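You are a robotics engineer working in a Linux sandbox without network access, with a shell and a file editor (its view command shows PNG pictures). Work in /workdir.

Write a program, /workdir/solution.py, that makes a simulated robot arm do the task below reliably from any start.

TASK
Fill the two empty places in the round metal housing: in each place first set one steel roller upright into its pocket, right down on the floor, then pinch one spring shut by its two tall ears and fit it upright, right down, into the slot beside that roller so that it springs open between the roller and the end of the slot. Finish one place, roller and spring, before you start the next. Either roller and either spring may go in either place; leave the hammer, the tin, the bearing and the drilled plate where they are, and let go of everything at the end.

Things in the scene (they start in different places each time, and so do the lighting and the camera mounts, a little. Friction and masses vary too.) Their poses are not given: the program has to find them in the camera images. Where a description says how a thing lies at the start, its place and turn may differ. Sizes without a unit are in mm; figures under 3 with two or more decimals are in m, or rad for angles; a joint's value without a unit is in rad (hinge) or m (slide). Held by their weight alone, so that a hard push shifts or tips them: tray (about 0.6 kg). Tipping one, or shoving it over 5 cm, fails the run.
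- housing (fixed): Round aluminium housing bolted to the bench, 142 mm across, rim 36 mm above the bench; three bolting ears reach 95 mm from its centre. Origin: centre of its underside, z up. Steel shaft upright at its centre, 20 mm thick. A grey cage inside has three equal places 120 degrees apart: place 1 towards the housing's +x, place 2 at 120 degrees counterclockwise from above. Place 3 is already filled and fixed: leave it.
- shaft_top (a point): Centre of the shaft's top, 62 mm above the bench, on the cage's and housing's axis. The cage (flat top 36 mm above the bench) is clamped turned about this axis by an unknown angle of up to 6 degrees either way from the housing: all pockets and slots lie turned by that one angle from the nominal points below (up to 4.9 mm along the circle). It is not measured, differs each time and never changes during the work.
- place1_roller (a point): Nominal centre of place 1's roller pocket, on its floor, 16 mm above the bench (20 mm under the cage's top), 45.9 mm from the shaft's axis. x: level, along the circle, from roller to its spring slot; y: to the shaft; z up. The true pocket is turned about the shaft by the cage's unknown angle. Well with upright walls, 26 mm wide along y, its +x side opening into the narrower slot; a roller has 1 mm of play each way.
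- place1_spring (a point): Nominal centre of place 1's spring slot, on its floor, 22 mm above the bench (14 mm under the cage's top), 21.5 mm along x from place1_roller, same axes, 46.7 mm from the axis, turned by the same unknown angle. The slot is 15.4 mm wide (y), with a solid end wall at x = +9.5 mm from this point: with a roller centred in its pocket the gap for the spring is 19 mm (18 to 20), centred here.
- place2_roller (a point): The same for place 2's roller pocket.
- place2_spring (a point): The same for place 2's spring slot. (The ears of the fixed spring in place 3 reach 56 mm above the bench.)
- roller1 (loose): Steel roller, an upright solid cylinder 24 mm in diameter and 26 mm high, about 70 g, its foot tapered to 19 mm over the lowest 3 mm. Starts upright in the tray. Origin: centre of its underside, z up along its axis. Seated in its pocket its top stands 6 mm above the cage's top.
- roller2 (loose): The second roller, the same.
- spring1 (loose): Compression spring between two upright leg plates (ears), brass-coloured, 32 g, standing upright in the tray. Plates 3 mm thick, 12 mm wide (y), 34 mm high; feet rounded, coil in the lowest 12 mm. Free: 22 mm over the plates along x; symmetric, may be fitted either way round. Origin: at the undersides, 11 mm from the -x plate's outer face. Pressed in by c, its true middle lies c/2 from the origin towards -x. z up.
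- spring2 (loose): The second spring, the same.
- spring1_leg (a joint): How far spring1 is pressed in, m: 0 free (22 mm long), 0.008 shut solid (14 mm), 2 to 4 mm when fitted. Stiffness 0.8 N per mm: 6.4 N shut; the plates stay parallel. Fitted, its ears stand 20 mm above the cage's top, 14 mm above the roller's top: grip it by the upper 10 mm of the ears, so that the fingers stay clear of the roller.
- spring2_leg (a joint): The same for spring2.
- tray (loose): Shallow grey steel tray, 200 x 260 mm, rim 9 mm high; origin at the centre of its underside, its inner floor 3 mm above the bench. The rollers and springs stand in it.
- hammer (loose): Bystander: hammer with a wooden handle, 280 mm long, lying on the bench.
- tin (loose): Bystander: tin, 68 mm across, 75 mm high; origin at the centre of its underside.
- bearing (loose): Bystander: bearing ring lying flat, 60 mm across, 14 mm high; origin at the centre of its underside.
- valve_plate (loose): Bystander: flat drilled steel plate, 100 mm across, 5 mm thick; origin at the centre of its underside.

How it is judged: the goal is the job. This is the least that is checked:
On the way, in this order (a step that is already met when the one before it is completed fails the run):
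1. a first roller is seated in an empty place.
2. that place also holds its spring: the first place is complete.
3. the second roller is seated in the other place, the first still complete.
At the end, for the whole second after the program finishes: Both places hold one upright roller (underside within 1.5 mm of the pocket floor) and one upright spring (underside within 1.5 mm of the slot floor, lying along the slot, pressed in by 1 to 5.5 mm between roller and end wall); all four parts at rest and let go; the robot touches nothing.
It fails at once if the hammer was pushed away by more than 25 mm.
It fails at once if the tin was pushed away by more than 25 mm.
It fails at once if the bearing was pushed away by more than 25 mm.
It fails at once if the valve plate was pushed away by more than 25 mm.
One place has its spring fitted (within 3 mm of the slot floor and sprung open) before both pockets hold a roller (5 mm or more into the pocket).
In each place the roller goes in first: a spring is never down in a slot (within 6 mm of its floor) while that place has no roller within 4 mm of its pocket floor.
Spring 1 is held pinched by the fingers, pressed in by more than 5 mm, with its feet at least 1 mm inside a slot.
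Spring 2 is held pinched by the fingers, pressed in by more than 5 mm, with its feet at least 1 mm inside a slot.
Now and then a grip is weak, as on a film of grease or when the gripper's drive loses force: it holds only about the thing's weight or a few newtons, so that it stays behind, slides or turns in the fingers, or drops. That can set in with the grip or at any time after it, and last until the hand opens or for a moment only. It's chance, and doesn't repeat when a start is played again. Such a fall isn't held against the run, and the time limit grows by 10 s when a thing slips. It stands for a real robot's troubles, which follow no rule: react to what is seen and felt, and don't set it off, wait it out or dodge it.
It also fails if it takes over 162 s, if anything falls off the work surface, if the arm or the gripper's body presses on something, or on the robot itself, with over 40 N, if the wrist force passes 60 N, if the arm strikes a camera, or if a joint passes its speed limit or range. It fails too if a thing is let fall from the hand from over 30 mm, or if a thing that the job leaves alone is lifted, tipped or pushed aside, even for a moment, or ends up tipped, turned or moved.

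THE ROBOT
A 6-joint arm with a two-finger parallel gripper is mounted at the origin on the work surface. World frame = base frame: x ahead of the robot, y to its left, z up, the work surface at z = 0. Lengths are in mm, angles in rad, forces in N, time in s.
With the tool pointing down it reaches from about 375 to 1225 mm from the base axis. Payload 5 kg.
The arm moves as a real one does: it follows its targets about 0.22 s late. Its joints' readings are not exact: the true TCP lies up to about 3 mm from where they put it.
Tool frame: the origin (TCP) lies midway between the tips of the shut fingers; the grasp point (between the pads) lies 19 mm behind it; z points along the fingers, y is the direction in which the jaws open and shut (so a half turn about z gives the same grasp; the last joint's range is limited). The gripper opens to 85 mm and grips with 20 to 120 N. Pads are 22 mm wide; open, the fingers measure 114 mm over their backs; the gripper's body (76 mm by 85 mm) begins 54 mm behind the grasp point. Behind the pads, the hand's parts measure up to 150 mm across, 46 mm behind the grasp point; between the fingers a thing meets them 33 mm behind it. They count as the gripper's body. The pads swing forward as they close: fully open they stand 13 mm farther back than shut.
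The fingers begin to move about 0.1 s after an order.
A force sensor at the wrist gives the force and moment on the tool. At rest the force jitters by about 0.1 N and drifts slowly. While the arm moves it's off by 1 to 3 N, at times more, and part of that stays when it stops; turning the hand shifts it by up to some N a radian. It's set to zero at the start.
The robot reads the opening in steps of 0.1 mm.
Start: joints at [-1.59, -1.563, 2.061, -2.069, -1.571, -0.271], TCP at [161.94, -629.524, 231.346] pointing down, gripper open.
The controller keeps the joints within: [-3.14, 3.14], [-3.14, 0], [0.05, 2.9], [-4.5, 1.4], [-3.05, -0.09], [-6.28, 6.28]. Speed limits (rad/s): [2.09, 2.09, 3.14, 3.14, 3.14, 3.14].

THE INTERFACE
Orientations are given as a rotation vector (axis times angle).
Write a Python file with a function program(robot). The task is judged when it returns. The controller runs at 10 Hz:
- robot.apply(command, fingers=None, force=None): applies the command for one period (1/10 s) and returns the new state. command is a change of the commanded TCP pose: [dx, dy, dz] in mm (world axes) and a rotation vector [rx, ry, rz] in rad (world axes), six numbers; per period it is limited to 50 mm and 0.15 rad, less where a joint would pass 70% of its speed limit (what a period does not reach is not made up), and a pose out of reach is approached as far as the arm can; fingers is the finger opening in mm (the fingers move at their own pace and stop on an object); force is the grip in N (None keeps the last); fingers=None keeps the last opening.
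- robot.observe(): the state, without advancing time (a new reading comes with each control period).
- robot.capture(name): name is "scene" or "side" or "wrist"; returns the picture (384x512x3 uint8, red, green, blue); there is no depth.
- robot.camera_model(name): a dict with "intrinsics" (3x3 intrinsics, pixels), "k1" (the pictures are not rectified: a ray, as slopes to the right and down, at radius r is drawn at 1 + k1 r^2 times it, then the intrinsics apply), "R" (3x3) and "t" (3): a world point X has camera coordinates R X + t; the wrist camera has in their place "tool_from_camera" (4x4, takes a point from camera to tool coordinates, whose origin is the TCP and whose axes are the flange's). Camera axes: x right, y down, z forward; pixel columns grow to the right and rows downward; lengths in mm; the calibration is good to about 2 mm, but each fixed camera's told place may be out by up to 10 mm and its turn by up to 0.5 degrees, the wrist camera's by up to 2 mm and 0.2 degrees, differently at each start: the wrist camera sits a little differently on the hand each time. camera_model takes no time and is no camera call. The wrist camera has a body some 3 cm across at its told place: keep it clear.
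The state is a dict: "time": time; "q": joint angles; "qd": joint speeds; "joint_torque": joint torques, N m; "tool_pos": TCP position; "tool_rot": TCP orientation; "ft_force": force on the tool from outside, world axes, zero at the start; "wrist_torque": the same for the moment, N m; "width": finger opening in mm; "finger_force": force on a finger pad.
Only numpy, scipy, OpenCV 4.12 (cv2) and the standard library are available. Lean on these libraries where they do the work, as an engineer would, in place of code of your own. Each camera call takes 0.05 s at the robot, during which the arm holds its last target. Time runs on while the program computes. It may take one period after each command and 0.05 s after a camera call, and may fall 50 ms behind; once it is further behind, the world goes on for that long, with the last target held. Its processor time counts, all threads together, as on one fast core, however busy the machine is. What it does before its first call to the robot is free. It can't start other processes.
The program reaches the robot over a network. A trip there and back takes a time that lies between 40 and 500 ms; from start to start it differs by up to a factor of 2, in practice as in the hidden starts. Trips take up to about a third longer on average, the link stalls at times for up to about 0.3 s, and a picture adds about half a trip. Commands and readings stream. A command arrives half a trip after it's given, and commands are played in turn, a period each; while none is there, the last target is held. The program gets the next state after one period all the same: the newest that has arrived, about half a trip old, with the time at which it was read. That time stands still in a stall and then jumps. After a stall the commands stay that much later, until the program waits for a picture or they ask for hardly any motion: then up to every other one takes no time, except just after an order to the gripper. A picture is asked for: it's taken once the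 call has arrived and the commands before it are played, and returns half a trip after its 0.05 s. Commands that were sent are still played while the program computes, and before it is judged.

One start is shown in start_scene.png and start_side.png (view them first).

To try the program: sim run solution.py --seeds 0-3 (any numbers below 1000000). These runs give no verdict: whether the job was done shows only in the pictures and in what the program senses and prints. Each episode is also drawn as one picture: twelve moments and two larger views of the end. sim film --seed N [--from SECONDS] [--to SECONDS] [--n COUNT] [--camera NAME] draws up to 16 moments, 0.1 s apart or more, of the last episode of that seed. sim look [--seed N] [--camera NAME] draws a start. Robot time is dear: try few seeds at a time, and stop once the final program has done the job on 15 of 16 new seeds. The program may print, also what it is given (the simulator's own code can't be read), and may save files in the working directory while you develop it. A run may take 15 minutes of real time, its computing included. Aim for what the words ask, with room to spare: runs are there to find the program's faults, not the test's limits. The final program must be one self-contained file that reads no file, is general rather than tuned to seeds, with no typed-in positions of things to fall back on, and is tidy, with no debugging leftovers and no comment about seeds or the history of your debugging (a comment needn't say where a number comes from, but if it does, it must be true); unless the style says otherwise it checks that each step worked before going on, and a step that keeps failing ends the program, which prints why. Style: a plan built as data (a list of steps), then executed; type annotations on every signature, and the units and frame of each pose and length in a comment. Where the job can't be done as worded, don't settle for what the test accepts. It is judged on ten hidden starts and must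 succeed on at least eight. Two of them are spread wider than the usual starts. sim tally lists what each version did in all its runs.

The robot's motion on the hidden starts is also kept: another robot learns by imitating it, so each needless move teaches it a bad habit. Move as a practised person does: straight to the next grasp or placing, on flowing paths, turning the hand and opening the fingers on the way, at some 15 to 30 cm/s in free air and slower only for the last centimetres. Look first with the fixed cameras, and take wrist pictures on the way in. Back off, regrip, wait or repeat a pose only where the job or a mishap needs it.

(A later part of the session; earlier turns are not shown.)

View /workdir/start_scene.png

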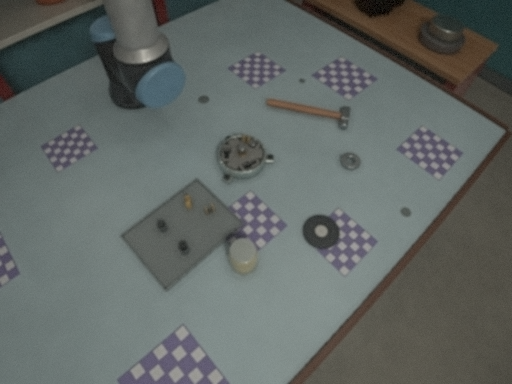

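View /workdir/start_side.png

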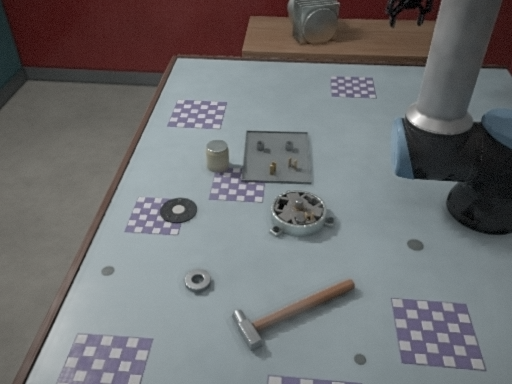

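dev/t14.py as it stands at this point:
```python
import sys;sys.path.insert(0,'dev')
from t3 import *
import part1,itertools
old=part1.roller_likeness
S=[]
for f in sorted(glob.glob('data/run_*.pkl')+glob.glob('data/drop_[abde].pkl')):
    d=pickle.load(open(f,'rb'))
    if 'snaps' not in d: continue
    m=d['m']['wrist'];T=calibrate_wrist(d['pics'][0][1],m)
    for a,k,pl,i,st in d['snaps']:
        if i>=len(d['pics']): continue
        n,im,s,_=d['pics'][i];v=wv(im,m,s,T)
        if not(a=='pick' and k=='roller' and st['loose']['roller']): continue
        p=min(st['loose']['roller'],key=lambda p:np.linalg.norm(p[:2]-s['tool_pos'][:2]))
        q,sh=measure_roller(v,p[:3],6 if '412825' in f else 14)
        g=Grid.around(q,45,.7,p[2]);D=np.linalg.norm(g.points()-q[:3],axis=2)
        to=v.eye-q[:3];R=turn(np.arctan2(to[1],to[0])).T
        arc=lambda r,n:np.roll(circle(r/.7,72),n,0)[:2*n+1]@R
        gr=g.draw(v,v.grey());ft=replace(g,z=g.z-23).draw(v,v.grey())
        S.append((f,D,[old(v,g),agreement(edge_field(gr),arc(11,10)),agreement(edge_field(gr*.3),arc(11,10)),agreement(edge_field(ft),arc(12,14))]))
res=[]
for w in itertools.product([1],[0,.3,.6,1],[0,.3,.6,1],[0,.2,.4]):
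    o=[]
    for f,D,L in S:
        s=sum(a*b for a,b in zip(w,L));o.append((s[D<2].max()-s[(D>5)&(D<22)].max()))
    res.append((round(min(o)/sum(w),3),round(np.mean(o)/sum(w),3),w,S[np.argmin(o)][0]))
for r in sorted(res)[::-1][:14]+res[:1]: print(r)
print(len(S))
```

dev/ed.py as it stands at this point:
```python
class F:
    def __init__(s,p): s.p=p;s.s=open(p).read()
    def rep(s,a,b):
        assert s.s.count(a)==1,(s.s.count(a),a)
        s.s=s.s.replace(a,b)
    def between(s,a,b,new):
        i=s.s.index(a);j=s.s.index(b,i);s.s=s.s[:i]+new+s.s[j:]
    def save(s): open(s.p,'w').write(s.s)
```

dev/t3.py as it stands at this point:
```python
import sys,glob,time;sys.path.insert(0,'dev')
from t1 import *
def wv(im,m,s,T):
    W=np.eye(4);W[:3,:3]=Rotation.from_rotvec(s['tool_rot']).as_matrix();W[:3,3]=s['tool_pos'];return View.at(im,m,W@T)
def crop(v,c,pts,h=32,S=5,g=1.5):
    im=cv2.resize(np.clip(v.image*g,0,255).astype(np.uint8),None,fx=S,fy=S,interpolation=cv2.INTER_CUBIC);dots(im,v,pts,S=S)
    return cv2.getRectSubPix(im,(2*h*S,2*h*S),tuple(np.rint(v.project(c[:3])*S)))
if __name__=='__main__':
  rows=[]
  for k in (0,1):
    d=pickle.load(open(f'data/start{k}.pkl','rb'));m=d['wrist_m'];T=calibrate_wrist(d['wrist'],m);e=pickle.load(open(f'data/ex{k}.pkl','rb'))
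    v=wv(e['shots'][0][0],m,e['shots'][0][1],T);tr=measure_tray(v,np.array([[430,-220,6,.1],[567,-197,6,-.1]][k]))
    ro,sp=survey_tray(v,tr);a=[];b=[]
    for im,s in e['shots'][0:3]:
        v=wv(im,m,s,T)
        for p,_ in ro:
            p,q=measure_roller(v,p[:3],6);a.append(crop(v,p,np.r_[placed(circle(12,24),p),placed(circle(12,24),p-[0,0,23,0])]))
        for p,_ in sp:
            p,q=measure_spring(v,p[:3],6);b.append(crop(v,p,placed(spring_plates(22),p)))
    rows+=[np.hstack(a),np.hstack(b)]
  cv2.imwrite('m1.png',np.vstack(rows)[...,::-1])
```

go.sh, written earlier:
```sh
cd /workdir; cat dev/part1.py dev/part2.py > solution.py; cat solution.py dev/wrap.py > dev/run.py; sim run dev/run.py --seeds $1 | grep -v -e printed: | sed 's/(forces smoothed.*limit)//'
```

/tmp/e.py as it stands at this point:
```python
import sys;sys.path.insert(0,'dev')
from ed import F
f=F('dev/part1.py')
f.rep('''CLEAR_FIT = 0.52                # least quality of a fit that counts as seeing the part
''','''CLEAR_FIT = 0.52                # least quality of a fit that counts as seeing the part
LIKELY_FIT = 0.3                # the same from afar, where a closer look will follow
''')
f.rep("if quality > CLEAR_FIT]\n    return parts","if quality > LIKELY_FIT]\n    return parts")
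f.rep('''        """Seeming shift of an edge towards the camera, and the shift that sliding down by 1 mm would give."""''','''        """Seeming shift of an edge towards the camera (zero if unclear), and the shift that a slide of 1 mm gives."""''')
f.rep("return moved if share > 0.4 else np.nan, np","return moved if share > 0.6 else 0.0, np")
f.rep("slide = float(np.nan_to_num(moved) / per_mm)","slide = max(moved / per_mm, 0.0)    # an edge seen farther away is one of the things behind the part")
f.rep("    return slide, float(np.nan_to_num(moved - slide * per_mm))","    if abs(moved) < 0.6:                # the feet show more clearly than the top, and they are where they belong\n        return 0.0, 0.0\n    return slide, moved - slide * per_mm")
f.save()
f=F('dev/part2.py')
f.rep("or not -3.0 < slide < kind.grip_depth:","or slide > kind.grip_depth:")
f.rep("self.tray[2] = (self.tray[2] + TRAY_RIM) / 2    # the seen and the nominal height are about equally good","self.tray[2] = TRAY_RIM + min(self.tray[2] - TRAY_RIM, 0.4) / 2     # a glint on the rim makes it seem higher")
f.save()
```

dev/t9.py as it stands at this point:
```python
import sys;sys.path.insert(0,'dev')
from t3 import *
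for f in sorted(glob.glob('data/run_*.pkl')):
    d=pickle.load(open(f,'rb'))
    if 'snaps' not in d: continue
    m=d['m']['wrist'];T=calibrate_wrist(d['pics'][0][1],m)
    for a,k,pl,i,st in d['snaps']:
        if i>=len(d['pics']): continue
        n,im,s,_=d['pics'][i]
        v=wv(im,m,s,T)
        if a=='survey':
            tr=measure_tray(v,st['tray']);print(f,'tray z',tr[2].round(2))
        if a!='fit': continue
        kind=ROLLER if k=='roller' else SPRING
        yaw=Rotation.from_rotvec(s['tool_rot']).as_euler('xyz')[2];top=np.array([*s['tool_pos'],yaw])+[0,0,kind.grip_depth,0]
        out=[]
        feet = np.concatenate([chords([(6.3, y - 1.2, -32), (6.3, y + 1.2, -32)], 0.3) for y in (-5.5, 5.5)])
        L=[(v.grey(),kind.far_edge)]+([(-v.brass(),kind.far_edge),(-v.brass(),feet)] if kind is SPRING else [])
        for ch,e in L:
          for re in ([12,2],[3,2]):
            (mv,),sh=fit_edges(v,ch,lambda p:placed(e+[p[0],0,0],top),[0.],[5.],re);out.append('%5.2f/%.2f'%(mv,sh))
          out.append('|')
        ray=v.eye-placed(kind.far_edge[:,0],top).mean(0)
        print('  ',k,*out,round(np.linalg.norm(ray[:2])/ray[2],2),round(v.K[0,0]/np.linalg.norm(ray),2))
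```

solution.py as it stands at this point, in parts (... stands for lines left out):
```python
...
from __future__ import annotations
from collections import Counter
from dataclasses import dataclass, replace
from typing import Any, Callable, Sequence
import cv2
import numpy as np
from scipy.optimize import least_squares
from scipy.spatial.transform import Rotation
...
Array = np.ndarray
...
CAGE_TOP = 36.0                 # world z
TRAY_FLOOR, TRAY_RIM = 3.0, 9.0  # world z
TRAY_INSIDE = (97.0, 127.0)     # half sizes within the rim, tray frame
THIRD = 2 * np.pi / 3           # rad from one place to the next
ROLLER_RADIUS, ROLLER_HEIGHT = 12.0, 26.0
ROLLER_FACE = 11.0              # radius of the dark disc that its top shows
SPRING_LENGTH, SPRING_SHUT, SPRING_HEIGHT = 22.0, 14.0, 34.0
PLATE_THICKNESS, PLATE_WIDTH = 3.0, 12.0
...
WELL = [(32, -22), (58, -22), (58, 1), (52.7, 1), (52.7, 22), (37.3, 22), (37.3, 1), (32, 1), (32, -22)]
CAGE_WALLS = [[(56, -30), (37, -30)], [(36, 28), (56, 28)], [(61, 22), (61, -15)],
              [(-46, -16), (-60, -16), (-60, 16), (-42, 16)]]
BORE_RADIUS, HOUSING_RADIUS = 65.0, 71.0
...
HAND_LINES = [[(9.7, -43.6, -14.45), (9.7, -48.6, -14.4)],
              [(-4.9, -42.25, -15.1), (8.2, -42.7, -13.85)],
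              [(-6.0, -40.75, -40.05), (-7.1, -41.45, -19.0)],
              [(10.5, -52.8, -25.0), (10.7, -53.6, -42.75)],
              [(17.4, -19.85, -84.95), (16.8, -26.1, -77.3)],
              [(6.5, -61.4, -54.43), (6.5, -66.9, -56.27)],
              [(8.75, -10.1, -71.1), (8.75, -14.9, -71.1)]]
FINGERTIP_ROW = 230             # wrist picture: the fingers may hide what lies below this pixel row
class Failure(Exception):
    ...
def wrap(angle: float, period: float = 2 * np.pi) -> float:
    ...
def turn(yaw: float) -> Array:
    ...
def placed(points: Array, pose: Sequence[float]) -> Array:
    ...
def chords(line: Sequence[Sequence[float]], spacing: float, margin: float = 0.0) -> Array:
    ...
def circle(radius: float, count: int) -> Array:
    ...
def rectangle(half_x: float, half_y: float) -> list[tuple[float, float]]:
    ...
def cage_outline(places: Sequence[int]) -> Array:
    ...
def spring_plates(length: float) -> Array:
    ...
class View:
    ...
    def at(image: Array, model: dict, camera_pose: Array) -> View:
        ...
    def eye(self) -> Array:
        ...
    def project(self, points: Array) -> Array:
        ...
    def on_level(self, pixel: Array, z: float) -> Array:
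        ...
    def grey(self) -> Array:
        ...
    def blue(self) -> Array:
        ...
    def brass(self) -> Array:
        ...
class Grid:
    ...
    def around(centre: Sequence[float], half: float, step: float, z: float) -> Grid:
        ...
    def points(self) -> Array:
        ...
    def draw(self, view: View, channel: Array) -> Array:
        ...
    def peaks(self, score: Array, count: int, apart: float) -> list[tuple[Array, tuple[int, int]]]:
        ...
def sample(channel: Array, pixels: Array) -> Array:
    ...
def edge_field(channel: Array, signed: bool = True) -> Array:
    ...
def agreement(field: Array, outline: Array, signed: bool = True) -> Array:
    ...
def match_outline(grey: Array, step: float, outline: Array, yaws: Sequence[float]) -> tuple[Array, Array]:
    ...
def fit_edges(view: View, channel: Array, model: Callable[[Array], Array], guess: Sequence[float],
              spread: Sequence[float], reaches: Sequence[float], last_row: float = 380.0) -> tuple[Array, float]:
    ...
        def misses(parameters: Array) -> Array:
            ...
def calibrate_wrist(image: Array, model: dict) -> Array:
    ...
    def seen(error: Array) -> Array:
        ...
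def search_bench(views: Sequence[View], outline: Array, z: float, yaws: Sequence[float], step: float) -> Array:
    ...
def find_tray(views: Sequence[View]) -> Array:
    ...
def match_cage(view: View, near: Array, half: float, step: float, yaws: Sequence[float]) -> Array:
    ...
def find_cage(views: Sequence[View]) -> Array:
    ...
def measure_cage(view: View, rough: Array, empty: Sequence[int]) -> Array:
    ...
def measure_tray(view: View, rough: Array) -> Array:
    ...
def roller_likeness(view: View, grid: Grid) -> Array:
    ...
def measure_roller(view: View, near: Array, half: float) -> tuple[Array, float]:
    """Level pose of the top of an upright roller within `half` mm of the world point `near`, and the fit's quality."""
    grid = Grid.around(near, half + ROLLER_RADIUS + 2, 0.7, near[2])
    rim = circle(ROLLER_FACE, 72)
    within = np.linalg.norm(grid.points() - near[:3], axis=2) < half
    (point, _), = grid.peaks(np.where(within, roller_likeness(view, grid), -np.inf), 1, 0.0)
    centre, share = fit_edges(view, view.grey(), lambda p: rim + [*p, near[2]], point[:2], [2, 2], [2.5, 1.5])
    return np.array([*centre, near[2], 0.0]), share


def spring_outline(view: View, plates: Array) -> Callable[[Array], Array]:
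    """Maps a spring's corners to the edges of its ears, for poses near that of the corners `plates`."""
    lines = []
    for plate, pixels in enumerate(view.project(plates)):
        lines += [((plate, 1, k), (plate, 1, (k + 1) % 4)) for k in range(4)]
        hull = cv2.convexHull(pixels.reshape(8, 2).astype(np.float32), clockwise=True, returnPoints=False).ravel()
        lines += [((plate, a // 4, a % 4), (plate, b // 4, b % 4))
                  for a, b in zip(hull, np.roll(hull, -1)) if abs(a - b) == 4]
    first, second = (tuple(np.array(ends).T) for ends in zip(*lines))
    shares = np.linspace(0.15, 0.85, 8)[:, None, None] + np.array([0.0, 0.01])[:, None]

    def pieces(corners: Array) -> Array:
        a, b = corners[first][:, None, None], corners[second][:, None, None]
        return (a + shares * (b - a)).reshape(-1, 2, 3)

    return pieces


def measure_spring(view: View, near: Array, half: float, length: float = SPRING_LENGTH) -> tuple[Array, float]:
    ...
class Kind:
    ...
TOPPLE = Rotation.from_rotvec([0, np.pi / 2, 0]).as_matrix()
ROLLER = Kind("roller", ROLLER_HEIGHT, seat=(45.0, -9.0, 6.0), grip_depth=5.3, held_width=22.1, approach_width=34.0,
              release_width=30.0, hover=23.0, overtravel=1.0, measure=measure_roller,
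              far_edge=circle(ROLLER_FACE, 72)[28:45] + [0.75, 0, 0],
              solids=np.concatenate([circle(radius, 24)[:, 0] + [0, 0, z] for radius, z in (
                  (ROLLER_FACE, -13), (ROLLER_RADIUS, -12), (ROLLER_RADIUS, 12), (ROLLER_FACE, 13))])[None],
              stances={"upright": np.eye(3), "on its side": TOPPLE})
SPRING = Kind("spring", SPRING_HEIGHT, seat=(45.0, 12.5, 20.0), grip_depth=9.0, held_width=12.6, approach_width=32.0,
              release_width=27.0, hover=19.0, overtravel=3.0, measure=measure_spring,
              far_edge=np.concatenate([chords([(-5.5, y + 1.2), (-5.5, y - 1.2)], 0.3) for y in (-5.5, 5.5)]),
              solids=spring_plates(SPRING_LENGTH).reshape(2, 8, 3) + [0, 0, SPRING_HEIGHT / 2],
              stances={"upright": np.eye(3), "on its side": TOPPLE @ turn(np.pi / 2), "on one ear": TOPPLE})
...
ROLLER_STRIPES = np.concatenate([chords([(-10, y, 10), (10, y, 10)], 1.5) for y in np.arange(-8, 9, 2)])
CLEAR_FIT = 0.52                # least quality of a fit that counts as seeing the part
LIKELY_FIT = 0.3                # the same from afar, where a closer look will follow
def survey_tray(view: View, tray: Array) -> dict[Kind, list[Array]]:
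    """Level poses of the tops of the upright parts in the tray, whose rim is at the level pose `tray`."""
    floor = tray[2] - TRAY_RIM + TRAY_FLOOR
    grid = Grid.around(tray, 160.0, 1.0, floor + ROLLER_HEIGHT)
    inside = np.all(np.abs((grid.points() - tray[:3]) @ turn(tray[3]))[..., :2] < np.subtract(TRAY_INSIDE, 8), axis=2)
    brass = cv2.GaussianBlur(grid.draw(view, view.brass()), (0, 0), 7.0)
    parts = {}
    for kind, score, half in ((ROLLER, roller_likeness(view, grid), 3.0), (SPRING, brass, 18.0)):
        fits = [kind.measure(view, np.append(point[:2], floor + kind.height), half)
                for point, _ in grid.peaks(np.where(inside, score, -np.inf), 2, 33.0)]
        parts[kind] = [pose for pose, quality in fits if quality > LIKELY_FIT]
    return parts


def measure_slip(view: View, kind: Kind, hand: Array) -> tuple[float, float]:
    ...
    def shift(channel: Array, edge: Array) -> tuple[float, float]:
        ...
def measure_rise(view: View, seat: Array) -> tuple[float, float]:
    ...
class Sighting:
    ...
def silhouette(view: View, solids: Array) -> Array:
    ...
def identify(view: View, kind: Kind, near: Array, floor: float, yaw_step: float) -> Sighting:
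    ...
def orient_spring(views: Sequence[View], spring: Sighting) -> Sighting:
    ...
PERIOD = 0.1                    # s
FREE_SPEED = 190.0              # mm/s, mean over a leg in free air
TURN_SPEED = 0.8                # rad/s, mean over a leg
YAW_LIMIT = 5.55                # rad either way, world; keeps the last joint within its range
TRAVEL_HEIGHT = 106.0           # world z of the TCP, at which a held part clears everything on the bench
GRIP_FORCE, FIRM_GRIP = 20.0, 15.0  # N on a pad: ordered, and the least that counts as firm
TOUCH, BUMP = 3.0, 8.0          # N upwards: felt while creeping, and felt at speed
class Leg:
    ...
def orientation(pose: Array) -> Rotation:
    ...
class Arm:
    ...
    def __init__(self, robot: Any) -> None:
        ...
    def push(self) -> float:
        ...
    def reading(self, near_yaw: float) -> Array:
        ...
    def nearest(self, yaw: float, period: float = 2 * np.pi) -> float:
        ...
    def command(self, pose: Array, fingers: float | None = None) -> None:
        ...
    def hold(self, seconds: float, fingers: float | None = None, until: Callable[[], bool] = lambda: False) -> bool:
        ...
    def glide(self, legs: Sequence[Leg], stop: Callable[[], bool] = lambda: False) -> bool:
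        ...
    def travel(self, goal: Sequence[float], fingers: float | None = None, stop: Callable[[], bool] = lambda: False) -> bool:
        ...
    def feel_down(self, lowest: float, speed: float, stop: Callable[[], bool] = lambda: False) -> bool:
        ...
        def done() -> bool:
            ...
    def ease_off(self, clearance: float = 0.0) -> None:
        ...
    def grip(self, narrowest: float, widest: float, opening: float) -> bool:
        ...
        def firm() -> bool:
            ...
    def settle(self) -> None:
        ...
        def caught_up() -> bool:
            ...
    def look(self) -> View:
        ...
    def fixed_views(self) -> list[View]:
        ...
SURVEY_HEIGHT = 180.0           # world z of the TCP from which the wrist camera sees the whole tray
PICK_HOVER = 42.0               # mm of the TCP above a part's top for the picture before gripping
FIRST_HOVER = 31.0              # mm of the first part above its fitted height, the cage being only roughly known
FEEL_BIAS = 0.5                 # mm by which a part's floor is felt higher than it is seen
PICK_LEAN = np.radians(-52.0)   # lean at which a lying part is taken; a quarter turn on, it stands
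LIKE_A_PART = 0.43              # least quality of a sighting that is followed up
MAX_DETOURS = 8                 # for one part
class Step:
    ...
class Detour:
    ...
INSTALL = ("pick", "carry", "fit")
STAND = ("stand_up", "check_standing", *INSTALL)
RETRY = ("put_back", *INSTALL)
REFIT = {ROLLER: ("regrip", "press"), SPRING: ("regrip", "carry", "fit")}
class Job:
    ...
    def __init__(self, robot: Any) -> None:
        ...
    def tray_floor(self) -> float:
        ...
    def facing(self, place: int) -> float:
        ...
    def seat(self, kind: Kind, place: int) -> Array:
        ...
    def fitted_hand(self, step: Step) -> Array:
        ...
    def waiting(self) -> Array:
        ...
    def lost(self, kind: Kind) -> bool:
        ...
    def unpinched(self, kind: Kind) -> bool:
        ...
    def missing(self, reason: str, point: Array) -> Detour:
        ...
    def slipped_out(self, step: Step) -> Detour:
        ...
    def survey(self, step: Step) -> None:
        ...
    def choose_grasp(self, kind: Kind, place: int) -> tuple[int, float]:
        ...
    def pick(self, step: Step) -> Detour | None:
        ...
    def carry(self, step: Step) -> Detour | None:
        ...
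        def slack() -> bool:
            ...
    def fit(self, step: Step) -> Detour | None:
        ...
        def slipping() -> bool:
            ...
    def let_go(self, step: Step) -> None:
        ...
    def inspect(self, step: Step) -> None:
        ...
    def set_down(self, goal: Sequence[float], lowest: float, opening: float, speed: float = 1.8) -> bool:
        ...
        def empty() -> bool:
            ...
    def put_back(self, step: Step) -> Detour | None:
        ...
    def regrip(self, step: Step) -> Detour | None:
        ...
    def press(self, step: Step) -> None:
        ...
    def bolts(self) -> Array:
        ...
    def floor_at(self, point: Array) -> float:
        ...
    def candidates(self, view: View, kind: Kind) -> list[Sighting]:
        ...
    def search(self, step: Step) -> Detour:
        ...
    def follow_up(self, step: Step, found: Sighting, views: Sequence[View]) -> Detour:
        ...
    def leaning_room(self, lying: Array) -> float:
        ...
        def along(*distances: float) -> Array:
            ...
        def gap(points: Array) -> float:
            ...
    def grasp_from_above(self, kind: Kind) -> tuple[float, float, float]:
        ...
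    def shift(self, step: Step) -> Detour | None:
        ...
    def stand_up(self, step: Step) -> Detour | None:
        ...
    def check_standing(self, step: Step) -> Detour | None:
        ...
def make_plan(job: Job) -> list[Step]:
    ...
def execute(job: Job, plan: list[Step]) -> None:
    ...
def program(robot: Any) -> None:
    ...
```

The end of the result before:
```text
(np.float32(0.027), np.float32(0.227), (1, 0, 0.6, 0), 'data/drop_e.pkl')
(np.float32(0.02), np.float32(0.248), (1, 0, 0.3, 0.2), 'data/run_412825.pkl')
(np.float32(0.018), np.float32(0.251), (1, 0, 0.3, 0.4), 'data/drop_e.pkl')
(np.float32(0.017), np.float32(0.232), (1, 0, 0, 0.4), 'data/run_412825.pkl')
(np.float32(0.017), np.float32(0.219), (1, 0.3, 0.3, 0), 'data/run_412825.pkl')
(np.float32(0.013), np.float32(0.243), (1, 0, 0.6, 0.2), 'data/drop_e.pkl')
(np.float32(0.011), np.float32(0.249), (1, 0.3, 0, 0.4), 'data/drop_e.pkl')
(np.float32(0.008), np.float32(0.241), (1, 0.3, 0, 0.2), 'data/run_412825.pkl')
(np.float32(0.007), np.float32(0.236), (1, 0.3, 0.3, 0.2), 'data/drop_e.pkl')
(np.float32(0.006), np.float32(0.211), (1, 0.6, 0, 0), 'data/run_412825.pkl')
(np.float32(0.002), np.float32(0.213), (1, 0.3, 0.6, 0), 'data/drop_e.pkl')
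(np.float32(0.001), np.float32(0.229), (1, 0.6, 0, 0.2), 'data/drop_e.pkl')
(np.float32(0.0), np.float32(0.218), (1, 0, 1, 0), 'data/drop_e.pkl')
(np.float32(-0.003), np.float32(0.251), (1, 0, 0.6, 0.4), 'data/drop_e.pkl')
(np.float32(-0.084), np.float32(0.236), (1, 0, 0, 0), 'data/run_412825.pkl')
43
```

```bash
cd /workdir && cat >> dev/t14.py <<'E'
for w in [(1,0,.6,.2),(1,0,1,.3)]:
  print(w)
  for f,D,L in S:
    s=sum(a*b for a,b in zip(w,L));o=s[D<2].max()-s[(D>5)&(D<22)].max()
    if o<.25:
        t=np.where((D>5)&(D<22),s,-9);print('  ',f,round(o,2),D.flat[t.argmax()].round(1))
d=pickle.load(open('data/drop_e.pkl','rb'));m=d['m']['wrist'];T=calibrate_wrist(d['pics'][0][1],m);C=[]
for a,k,pl,i,st in d['snaps']:
    if a=='pick' and k=='roller' and st['loose']['roller']:
        n,im,s,_=d['pics'][i];v=wv(im,m,s,T);p=min(st['loose']['roller'],key=lambda p:np.linalg.norm(p[:2]-s['tool_pos'][:2]));q,sh=measure_roller(v,p[:3],14)
        C.append(crop(v,q,placed(circle(11,24),q),h=45,S=4))
cv2.imwrite('m1.png',np.hstack(C)[...,::-1])
E
python3 dev/t14.py | tail -n +17
```

View /workdir/m1.png

```text
(1, 0, 0.6, 0.2)
   data/drop_e.pkl 0.15 5.3
   data/drop_e.pkl 0.19 11.9
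   data/drop_e.pkl 0.02 6.5
   data/run_412825.pkl 0.15 13.8
   data/run_412825.pkl 0.11 14.3
   data/run_412825.pkl 0.17 14.4
   data/run_412825.pkl 0.16 14.3
   data/run_412825.pkl 0.14 14.3
(1, 0, 1, 0.3)
   data/drop_e.pkl 0.13 5.3
   data/drop_e.pkl 0.15 12.4
   data/drop_e.pkl -0.04 7.9
   data/run_412825.pkl 0.24 14.3
```

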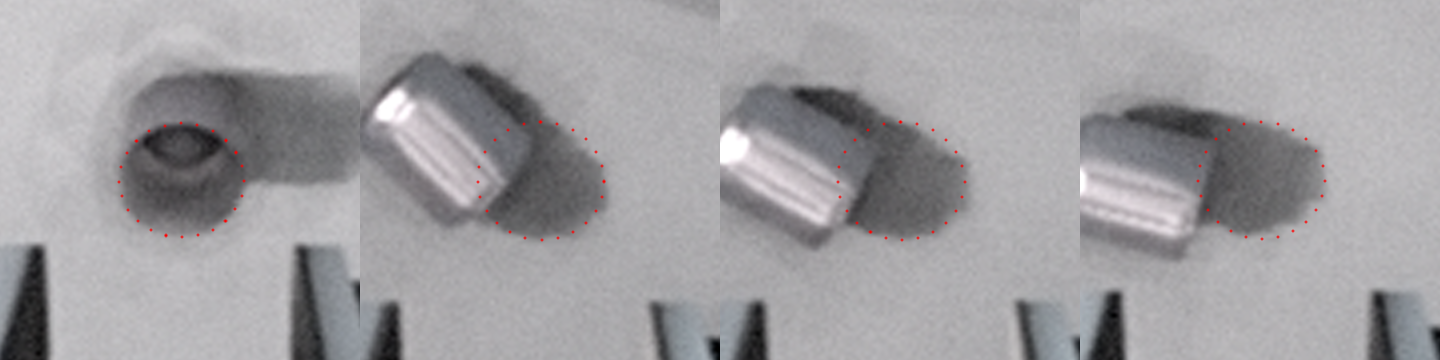

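```bash
cd /workdir && cat > /tmp/e.py <<'E'
import sys;sys.path.insert(0,'dev')
from ed import F
f=F('dev/part1.py')
f.between('''    """Level pose of the top of an upright roller within''','def spring_outline','''    """Level pose of the top of an upright roller within `half` mm of the world point `near`, and the fit's quality.

    The arc nearest to the camera counts most: it is always sharp, while the rest may fade into the background.
    """
    grid = Grid.around(near, half + ROLLER_RADIUS + 2, 0.7, near[2])
    ray, grey = view.eye - near[:3], view.grey()
    rim = circle(ROLLER_FACE, 72) @ turn(np.arctan2(ray[1], ray[0])).T
    near_arc = rim[np.arange(-10, 11)]
    score = roller_likeness(view, grid) + agreement(edge_field(0.3 * grid.draw(view, grey)), near_arc / grid.step)
    within = np.linalg.norm(grid.points() - near[:3], axis=2) < half
    (point, _), = grid.peaks(np.where(within, score, -np.inf), 1, 0.0)
    edges = np.concatenate([rim, near_arc, near_arc])
    centre, share = fit_edges(view, grey, lambda p: edges + [*p, near[2]], point[:2], [2, 2], [2.5, 1.5])
    return np.array([*centre, near[2], 0.0]), share


''')
f.rep("roller_likeness(view, grid), 3.0)","roller_likeness(view, grid), 8.0)")
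f.save()
E
python3 /tmp/e.py; cat > dev/t15.py <<'E'
import sys;sys.path.insert(0,'dev')
from t3 import *
import importlib.util
sp=importlib.util.spec_from_file_location('sol','solution.py');sol=importlib.util.module_from_spec(sp);sys.modules['sol']=sol;sp.loader.exec_module(sol)
for f in sorted(glob.glob('data/run_*.pkl')+['data/drop_e.pkl']):
    d=pickle.load(open(f,'rb'))
    if 'snaps' not in d: continue
    m=d['m']['wrist'];T=calibrate_wrist(d['pics'][0][1],m);print(f)
    for a,k,pl,i,st in d['snaps']:
        if i>=len(d['pics']): continue
        n,im,s,_=d['pics'][i];v=wv(im,m,s,T)
        if a=='survey':
            tr=measure_tray(v,st['tray']);A=survey_tray(v,tr)[ROLLER];B=sol.survey_tray(v,tr)[sol.ROLLER];print('  survey',(np.array(A)-B)[:,:2].ravel())
        if not(a=='pick' and k=='roller' and st['loose']['roller']): continue
        p=min(st['loose']['roller'],key=lambda p:np.linalg.norm(p[:2]-s['tool_pos'][:2]))
        q,sh=measure_roller(v,p[:3],14);q0,sh0=sol.measure_roller(v,p[:3],14);print('  ',(q-p)[:2],(q-q0)[:2],round(sh0,2),round(sh,2))
E
python3 dev/t15.py
```

```text
data/drop_e.pkl
  survey [-0.02  0.37 -0.01 -0.16]
   [-1.22 -0.18] [-0.13  0.04] 0.99 0.95
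   [ 9.92 -1.59] [-0.02  0.2 ] 0.42 0.33
   [ 9.5  -1.58] [0.32 1.67] 0.42 0.37
   [11.99  1.02] [5.76 6.18] 0.38 0.43
data/run_409597.pkl
  survey [-0.76 -0.02 -0.76 -0.05]
   [-1.58 -0.08] [-0.3   0.08] 0.85 0.84
   [-0.3   0.23] [-0.47 -0.01] 0.93 0.92
   [-0.61  0.17] [-0.43  0.01] 0.92 0.87
   [-1.29 -0.24] [-0.03 -0.06] 1.0 0.93
data/run_412825.pkl
  survey [0.04 0.03 0.11 0.03]
   [0.84 0.09] [13.95  3.11] 0.53 0.72
   [ 1.37 -0.01] [14.02  3.05] 0.58 0.72
   [0.97 0.34] [13.87  3.34] 0.58 0.69
   [0.87 0.45] [13.93  2.93] 0.57 0.67
   [0.76 0.37] [14.1   2.98] 0.54 0.64
data/run_420130.pkl
  survey [-0.1   0.2   0.25  0.09]
   [-0.51 -0.35] [0.1  0.03] 1.0 1.0
   [-0.14 -0.03] [ 0.11 -0.17] 0.88 0.86
data/run_424586.pkl
  survey [ 0.44 -0.34 -0.07  0.05]
   [-0.24 -0.26] [ 0.25 -0.03] 0.96 0.94
   [0.29 0.26] [-0.05  0.01] 0.72 0.83
data/run_428509.pkl
  survey [-0.14  0.22 -0.11  0.04]
   [-0.19  0.01] [-0.04  0.07] 0.67 0.78
   [-0.24  0.  ] [-0.14 -0.  ] 0.68 0.79
   [-0.22  0.  ] [-0.04 -0.12] 0.78 0.84
data/run_429632.pkl
  survey [-0.21 -0.09 -0.05  0.01]
   [-1.02 -0.3 ] [-0.22 -0.05] 0.85 0.82
   [-0.15 -0.78] [-0.18 -0.12] 0.92 0.92
   [-1.83  0.1 ] [-0.04  0.02] 0.93 0.96
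   [0.89 1.94] [-0.04 -0.4 ] 0.9 0.93
data/run_432297.pkl
  survey [-0.07  0.19 -0.07 -0.11]
   [-0.67 -0.11] [-0.2  -0.01] 0.86 0.87
   [-0.35  0.04] [-0.11 -0.1 ] 0.75 0.82
   [  1.86 -10.04] [-0.07 -0.04] 0.68 0.8
   [1.32 2.6 ] [ 0.01 -0.13] 0.76 0.85
data/run_434967.pkl
  survey [ 0.29  0.46  0.01 -0.18]
   [-1.22 -0.  ] [-0.11  0.12] 0.9 0.92
   [0.02 0.04] [0.2  0.12] 0.97 0.94
   [-1.13 -0.09] [0.05 0.09] 0.94 0.95
data/run_458177.pkl
  survey [0.05 0.31 0.15 0.08]
   [-0.22  0.35] [-0.06  0.19] 0.81 0.87
   [-1.04  0.25] [ 0.05 -0.08] 0.65 0.76
data/run_459567.pkl
  survey [ 0.05 -0.01 -0.71  0.75]
   [0.08 0.69] [-0.04  0.07] 0.83 0.89
   [ 0.66 -0.19] [-0.04  0.04] 0.78 0.87
   [-1.65  0.83] [0.08 0.12] 0.75 0.69
data/run_459934.pkl
  survey [ 0.2   0.06  0.19 -0.07]
   [-0.43 -0.  ] [ 0.06 -0.03] 0.9 0.93
   [-0.72  0.19] [ 0.19 -0.09] 0.96 0.96
data/run_485795.pkl
  survey [ 0.24  0.13  0.15 -0.16]
   [ 0.21 -0.15] [0.19 0.11] 0.79 0.85
   [0.61 0.08] [0.04 0.13] 0.93 0.92
```

```bash
cd /workdir && cat > dev/t16.py <<'E'
import sys;sys.path.insert(0,'dev')
from t3 import *
for f in sorted(glob.glob('data/run_*.pkl')):
    d=pickle.load(open(f,'rb'))
    if 'snaps' not in d: continue
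    m=d['m']['wrist'];T=calibrate_wrist(d['pics'][0][1],m)
    a,k,pl,i,st=d['snaps'][0];n,im,s,_=d['pics'][i];view=wv(im,m,s,T);tray=measure_tray(view,st['tray'])
    grid = Grid.around(tray, 160.0, 1.0, 29.)
    inside = np.all(np.abs((grid.points() - tray[:3]) @ turn(tray[3]))[..., :2] < np.subtract(TRAY_INSIDE, 8), axis=2)
    S=np.where(inside,roller_likeness(view,grid),-np.inf);P=grid.peaks(S,4,33.)
    print(f,np.array([S[c] for p,c in P]),np.array([measure_roller(view,p,8)[1] for p,c in P]))
E
python3 dev/t16.py; bash dev/go.sh 200
```

```text
data/run_409597.pkl [0.58 0.53 0.06 0.01] [0.98 0.9  0.55 0.44]
data/run_412825.pkl [ 0.48  0.4   0.03 -0.01] [0.96 0.97 0.54 0.51]
data/run_420130.pkl [ 0.45  0.42 -0.01 -0.05] [0.96 1.   0.59 0.6 ]
data/run_424586.pkl [ 0.53  0.49  0.07 -0.03] [0.93 0.77 0.38 0.41]
data/run_428509.pkl [0.49 0.35 0.11 0.08] [0.99 0.74 0.53 0.31]
data/run_429632.pkl [ 0.48  0.44  0.07 -0.04] [0.91 1.   0.46 0.42]
data/run_432297.pkl [ 0.53  0.53  0.04 -0.04] [0.99 0.97 0.38 0.45]
data/run_434967.pkl [ 0.52  0.42  0.15 -0.02] [0.73 0.92 0.59 0.27]
data/run_458177.pkl [ 0.45  0.42  0.13 -0.02] [0.99 0.73 0.47 0.55]
data/run_459567.pkl [ 0.43  0.39  0.19 -0.01] [0.99 0.83 0.27 0.44]
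data/run_459934.pkl [0.57 0.54 0.2  0.11] [1.   0.92 0.48 0.45]
data/run_485795.pkl [ 0.48  0.47 -0.04 -0.1 ] [0.95 0.87 0.59 0.21]
seed 200: ran (53.65 s, 1.11 s of it while the program computed)
  peaks : {'wrist_N': 12.61, 'joint_speed': 0.5}
    key 412825
       fit roller dz 0.51 F 10.5 [[0.81, 0.0]]
       fit spring dz 0.50 F 10.2 [[0.0, 0.0]]
       fit roller dz 0.49 F 11.4 [[0.32, 0.0]]
       fit spring dz 0.83 F 11.9 [[0.0, 0.0]]
      > inspect t=50.2 pic 12
    Both places are filled.
    {'calibrate_wrist': 0.93, 'measure_tray': 0.97, 'measure_roller': 0.76, 'measure_spring': 0.62, 'measure_cage': 0.88, 'shift': 0.94}
seed 200 drawn, picture: /workdir/pics/film_80_200.png
1 run
```

```bash
cd /workdir && cat dev/part1.py dev/part2.py > solution.py; awk 'length>125' solution.py; md5sum solution.py; sim run solution.py --seeds 300-305 | grep -v printed: | sed 's/(forces smoothed.*limit)//'
```

```text
63a8319be38ce0b0b9e398e2c5e6c95f  solution.py
seed 300: ran (62.5 s, 1.04 s of it while the program computed)
  peaks : {'wrist_N': 14.32, 'joint_speed': 0.44}
    Both places are filled.
seed 301: ran (63.13 s, 1.55 s of it while the program computed)
  peaks : {'wrist_N': 13.09, 'joint_speed': 0.4}
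    Place 1: the grip on the roller went slack.
    Place 1: the roller stayed behind.
    Stopped: the spring is not seen in its slot in place 2.
seed 302: ran (52.35 s, 0.94 s of it while the program computed)
  peaks : {'wrist_N': 13.32, 'joint_speed': 0.51}
    Both places are filled.
seed 303: ran (63.64 s, 1.27 s of it while the program computed)
  peaks : {'wrist_N': 11.76, 'joint_speed': 0.39}
    Place 2: the grip on the roller went slack.
    Place 2: the roller stayed behind.
    Both places are filled.
seed 304: ran (61.83 s, 1.02 s of it while the program computed)
  peaks : {'wrist_N': 12.17, 'joint_speed': 0.4}
    Both places are filled.
seed 305: ran (67.28 s, 1.48 s of it while the program computed)
  peaks : {'wrist_N': 12.53, 'joint_speed': 0.35}
    Both places are filled.
seed 300 drawn, picture: /workdir/pics/film_86_300.png
seed 301 drawn, picture: /workdir/pics/film_86_301.png
seed 302 drawn, picture: /workdir/pics/film_86_302.png
seed 303 drawn, picture: /workdir/pics/film_86_303.png
seed 304 drawn, picture: /workdir/pics/film_86_304.png
seed 305 drawn, picture: /workdir/pics/film_86_305.png
6 run
```

View /workdir/pics/film_86_301.png

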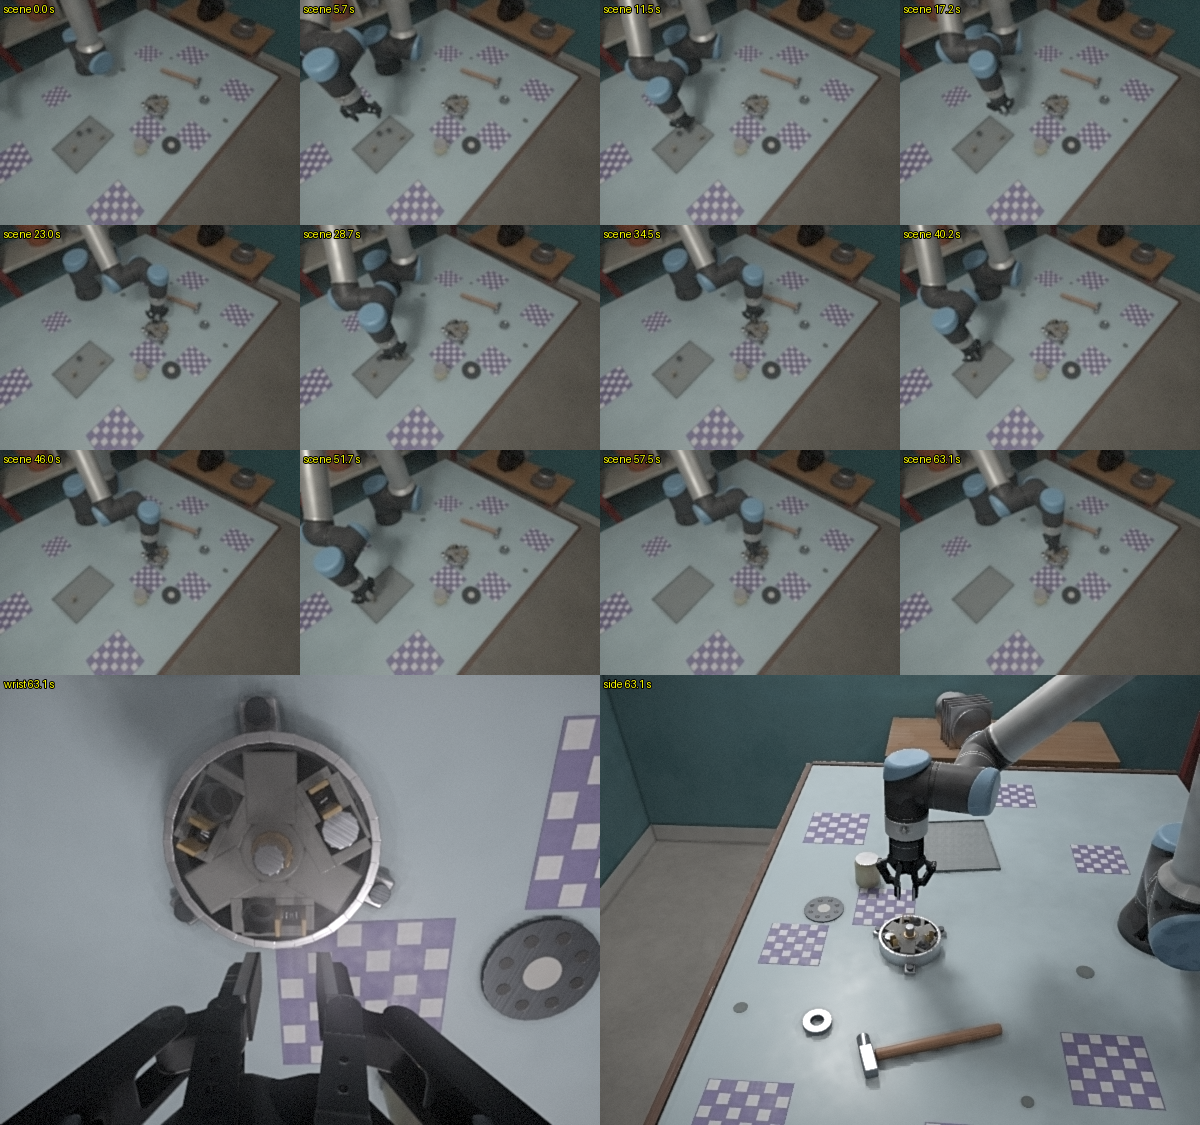

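```bash
cd /workdir && python3 -c "
import cv2
im=cv2.imread('pics/film_86_301.png')[715:965,150:400];cv2.imwrite('m1.png',cv2.resize(im,None,fx=4,fy=4,interpolation=cv2.INTER_CUBIC))"; bash dev/go.sh 301
```

View /workdir/m1.png

```text
seed 301: ran (57.79 s, 1.08 s of it while the program computed)
  peaks : {'wrist_N': 13.71, 'joint_speed': 0.41}
    key 450108
       fit roller dz 0.58 F 11.2 [[0.08, 0.0]]
       fit spring dz 0.60 F 12.8 [[0.0, 0.0]]
       fit roller dz 0.55 F 11.3 [[0.0, 0.0]]
       fit spring dz 0.62 F 11.3 [[0.0, 0.0]]
      > inspect t=54.2 pic 12
    Stopped: the spring is not seen in its slot in place 2.
    {'calibrate_wrist': 0.89, 'measure_tray': 0.96, 'measure_roller': 0.8, 'measure_spring': 0.5, 'measure_cage': 0.91, 'shift': 0.0}
seed 301 drawn, picture: /workdir/pics/film_87_301.png
1 run
```

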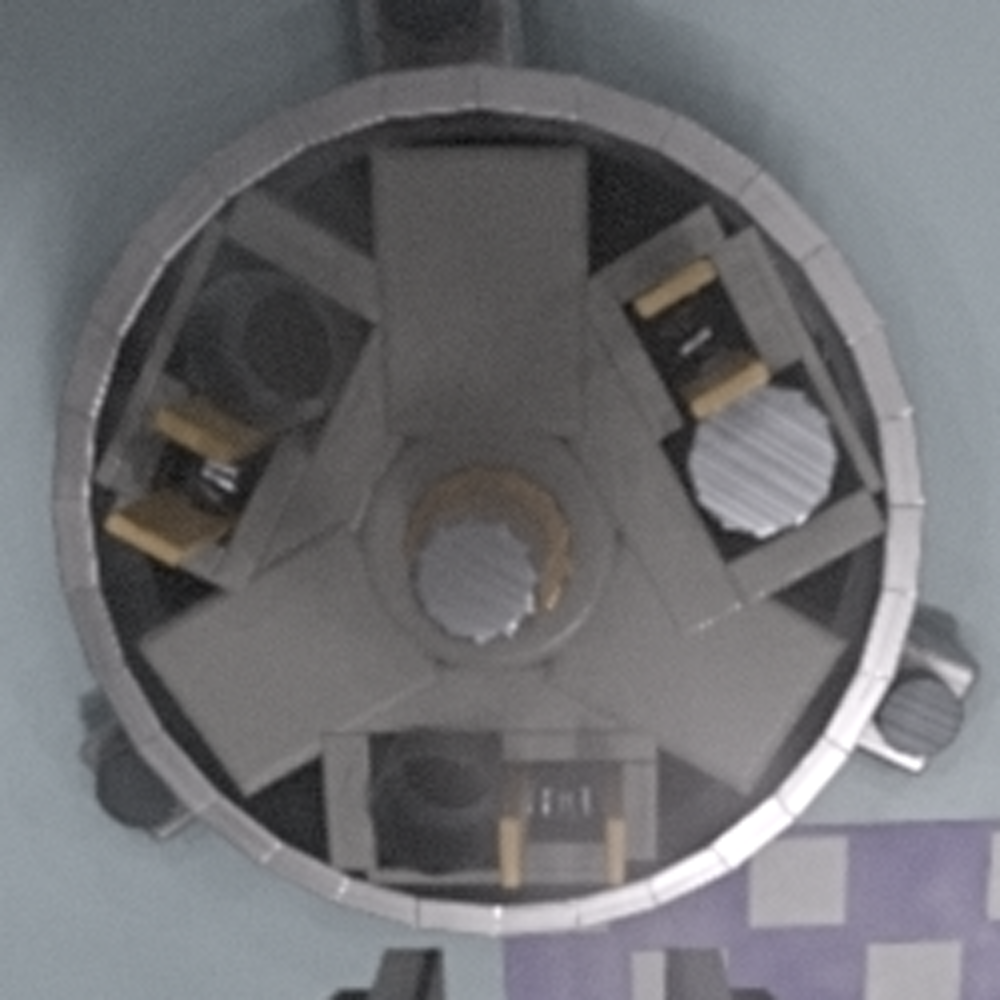

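```bash
cd /workdir && cat > dev/t17.py <<'E'
import sys;sys.path.insert(0,'dev')
from t3 import *
for f in sorted(glob.glob('data/run_*.pkl')):
    d=pickle.load(open(f,'rb'))
    if 'snaps' not in d: continue
    m=d['m']['wrist'];T=calibrate_wrist(d['pics'][0][1],m);o=[]
    for a,k,pl,i,st in d['snaps']:
        if i>=len(d['pics']): continue
        n,im,s,_=d['pics'][i];v=wv(im,m,s,T)
        if a=='pick' and k=='spring' and st['loose']['spring']:
            p=min(st['loose']['spring'],key=lambda p:np.linalg.norm(p[:2]-s['tool_pos'][:2]));q,sh=measure_spring(v,p[:3],14);o.append('pick %.2f %.1f'%(sh,np.linalg.norm((q-p)[:2])))
        if a=='inspect':
          for place in (0,1):
            seat=placed(turn(place*THIRD)@SPRING.seat,st['cage']);q,sh=measure_spring(v,seat,5,20.)
            o.append('| insp %.2f %.1f yaw %.2f'%(sh,np.linalg.norm(q[:2]-seat[:2]),wrap(q[3]-st['cage'][3]-place*THIRD-np.pi/2,np.pi)))
    print(f,*o)
E
python3 dev/t17.py
```

```text
data/run_409597.pkl pick 0.85 2.0 pick 0.86 1.7 | insp 0.70 0.4 yaw -0.00 | insp 0.67 1.1 yaw 0.02
data/run_412825.pkl pick 0.79 1.0 pick 0.85 0.5 | insp 0.63 1.2 yaw 0.02 | insp 0.65 1.3 yaw 0.01
data/run_420130.pkl pick 0.90 0.6 pick 0.90 0.8 | insp 0.58 0.9 yaw 0.01 | insp 0.64 1.1 yaw -0.01
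data/run_424586.pkl pick 0.83 1.0 pick 0.94 0.9 | insp 0.66 0.9 yaw 0.01 | insp 0.69 0.8 yaw -0.01
data/run_428509.pkl pick 0.77 1.5 pick 0.86 0.7 | insp 0.73 0.5 yaw 0.01 | insp 0.65 1.5 yaw 0.02
data/run_429632.pkl pick 0.89 1.2 pick 0.81 2.7 | insp 0.69 0.7 yaw -0.01 | insp 0.68 1.2 yaw 0.01
data/run_432297.pkl pick 0.73 0.8 pick 0.88 5.7 pick 0.88 6.8 | insp 0.74 0.6 yaw -0.01 | insp 0.69 0.8 yaw 0.00
data/run_434967.pkl pick 0.86 1.1 pick 0.78 2.6 | insp 0.63 1.1 yaw 0.02 | insp 0.67 0.6 yaw 0.00
data/run_450108.pkl pick 0.76 0.8 pick 0.85 1.1 | insp 0.65 0.6 yaw 0.01 | insp 0.49 1.1 yaw 0.03
data/run_458177.pkl pick 0.87 1.2 pick 0.87 4.1 pick 0.83 2.0 | insp 0.66 0.9 yaw 0.01 | insp 0.71 0.8 yaw 0.01
data/run_459567.pkl pick 0.88 0.4 pick 0.74 2.7 | insp 0.65 1.5 yaw 0.05 | insp 0.70 0.9 yaw -0.01
data/run_459934.pkl pick 0.81 0.0 pick 0.79 2.1 | insp 0.66 0.9 yaw 0.03 | insp 0.68 0.8 yaw -0.00
data/run_485795.pkl pick 0.79 0.3 pick 0.84 1.1 | insp 0.66 1.1 yaw 0.02 | insp 0.70 1.2 yaw -0.01
```

```bash
cd /workdir && cat > dev/t18.py <<'E'
import sys;sys.path.insert(0,'dev')
from t3 import *
o=[]
for f in sorted(glob.glob('data/run_*.pkl')):
    d=pickle.load(open(f,'rb'))
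    if 'snaps' not in d: continue
    m=d['m']['wrist'];T=calibrate_wrist(d['pics'][0][1],m)
    for a,k,pl,i,st in d['snaps']:
        if a=='fit' and k=='spring' and len(st['fitted'])==3:
            n,im,s,_=d['pics'][i];v=wv(im,m,s,T);seat=placed(turn((1-pl)*THIRD)@SPRING.seat,st['cage']);o.append(measure_spring(v,seat,5,20.)[1])
print(np.array(o))
E
python3 dev/t18.py; grep -n "CLEAR_FIT\|LIKELY_FIT" solution.py
```

```text
[0.05 0.11 0.09 0.11 0.04 0.04 0.04 0.11 0.05 0.11 0.11 0.1  0.1  0.11]
449:CLEAR_FIT = 0.52                # least quality of a fit that counts as seeing the part
450:LIKELY_FIT = 0.3                # the same from afar, where a closer look will follow
463:        parts[kind] = [pose for pose, quality in fits if quality > LIKELY_FIT]
848:        if quality < CLEAR_FIT:
912:            if quality < CLEAR_FIT or np.linalg.norm(pose[:2] - seat[:2]) > 3.0:
956:            if quality < CLEAR_FIT:
```

```bash
cd /workdir && cat > /tmp/e.py <<'E'
import sys;sys.path.insert(0,'dev')
from ed import F
f=F('dev/part1.py')
f.rep("LIKELY_FIT = 0.3                # the same from afar, where a closer look will follow","FAINT_FIT = 0.38                # the same for a part seen from afar, or half hidden in its well")
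f.rep("quality > LIKELY_FIT","quality > FAINT_FIT");f.save()
f=F('dev/part2.py')
f.rep("if quality < CLEAR_FIT or np","if quality < FAINT_FIT or np")
f.rep('''            if quality < CLEAR_FIT:
                return self.missing("the spring does not''','''            if quality < FAINT_FIT:
                return self.missing("the spring does not''');f.save()
E
python3 /tmp/e.py; cat dev/part1.py dev/part2.py > solution.py; md5sum solution.py; sim run solution.py --seeds 400-405 | grep -v printed: | sed 's/(forces smoothed.*limit)//'
```

```text
1197f5f5035e4920df9df10cc7dd55cb  solution.py
seed 400: ran (69.03 s, 0.99 s of it while the program computed)
  peaks : {'wrist_N': 17.94, 'joint_speed': 0.34}
    Place 1: the grip on the roller went slack.
    Both places are filled.
seed 401: ran (68.52 s, 1.13 s of it while the program computed)
  peaks : {'wrist_N': 13.09, 'joint_speed': 0.44}
    Place 2: the grip on the roller went slack.
    Both places are filled.
seed 402: ran (59.87 s, 0.92 s of it while the program computed)
  peaks : {'wrist_N': 13.06, 'joint_speed': 0.53}
    Both places are filled.
seed 403: ran (57.5 s, 0.68 s of it while the program computed)
  peaks : {'wrist_N': 18.51, 'joint_speed': 0.46}
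    Both places are filled.
seed 404: ran (65.31 s, 1.04 s of it while the program computed)
  peaks : {'wrist_N': 15.41, 'joint_speed': 0.36}
    Both places are filled.
seed 405: ran (63.37 s, 1.37 s of it while the program computed)
  peaks : {'wrist_N': 14.27, 'joint_speed': 0.32}
    Both places are filled.
seed 400 drawn, picture: /workdir/pics/film_93_400.png
seed 401 drawn, picture: /workdir/pics/film_93_401.png
seed 402 drawn, picture: /workdir/pics/film_93_402.png
seed 403 drawn, picture: /workdir/pics/film_93_403.png
seed 404 drawn, picture: /workdir/pics/film_93_404.png
seed 405 drawn, picture: /workdir/pics/film_93_405.png
6 run
```

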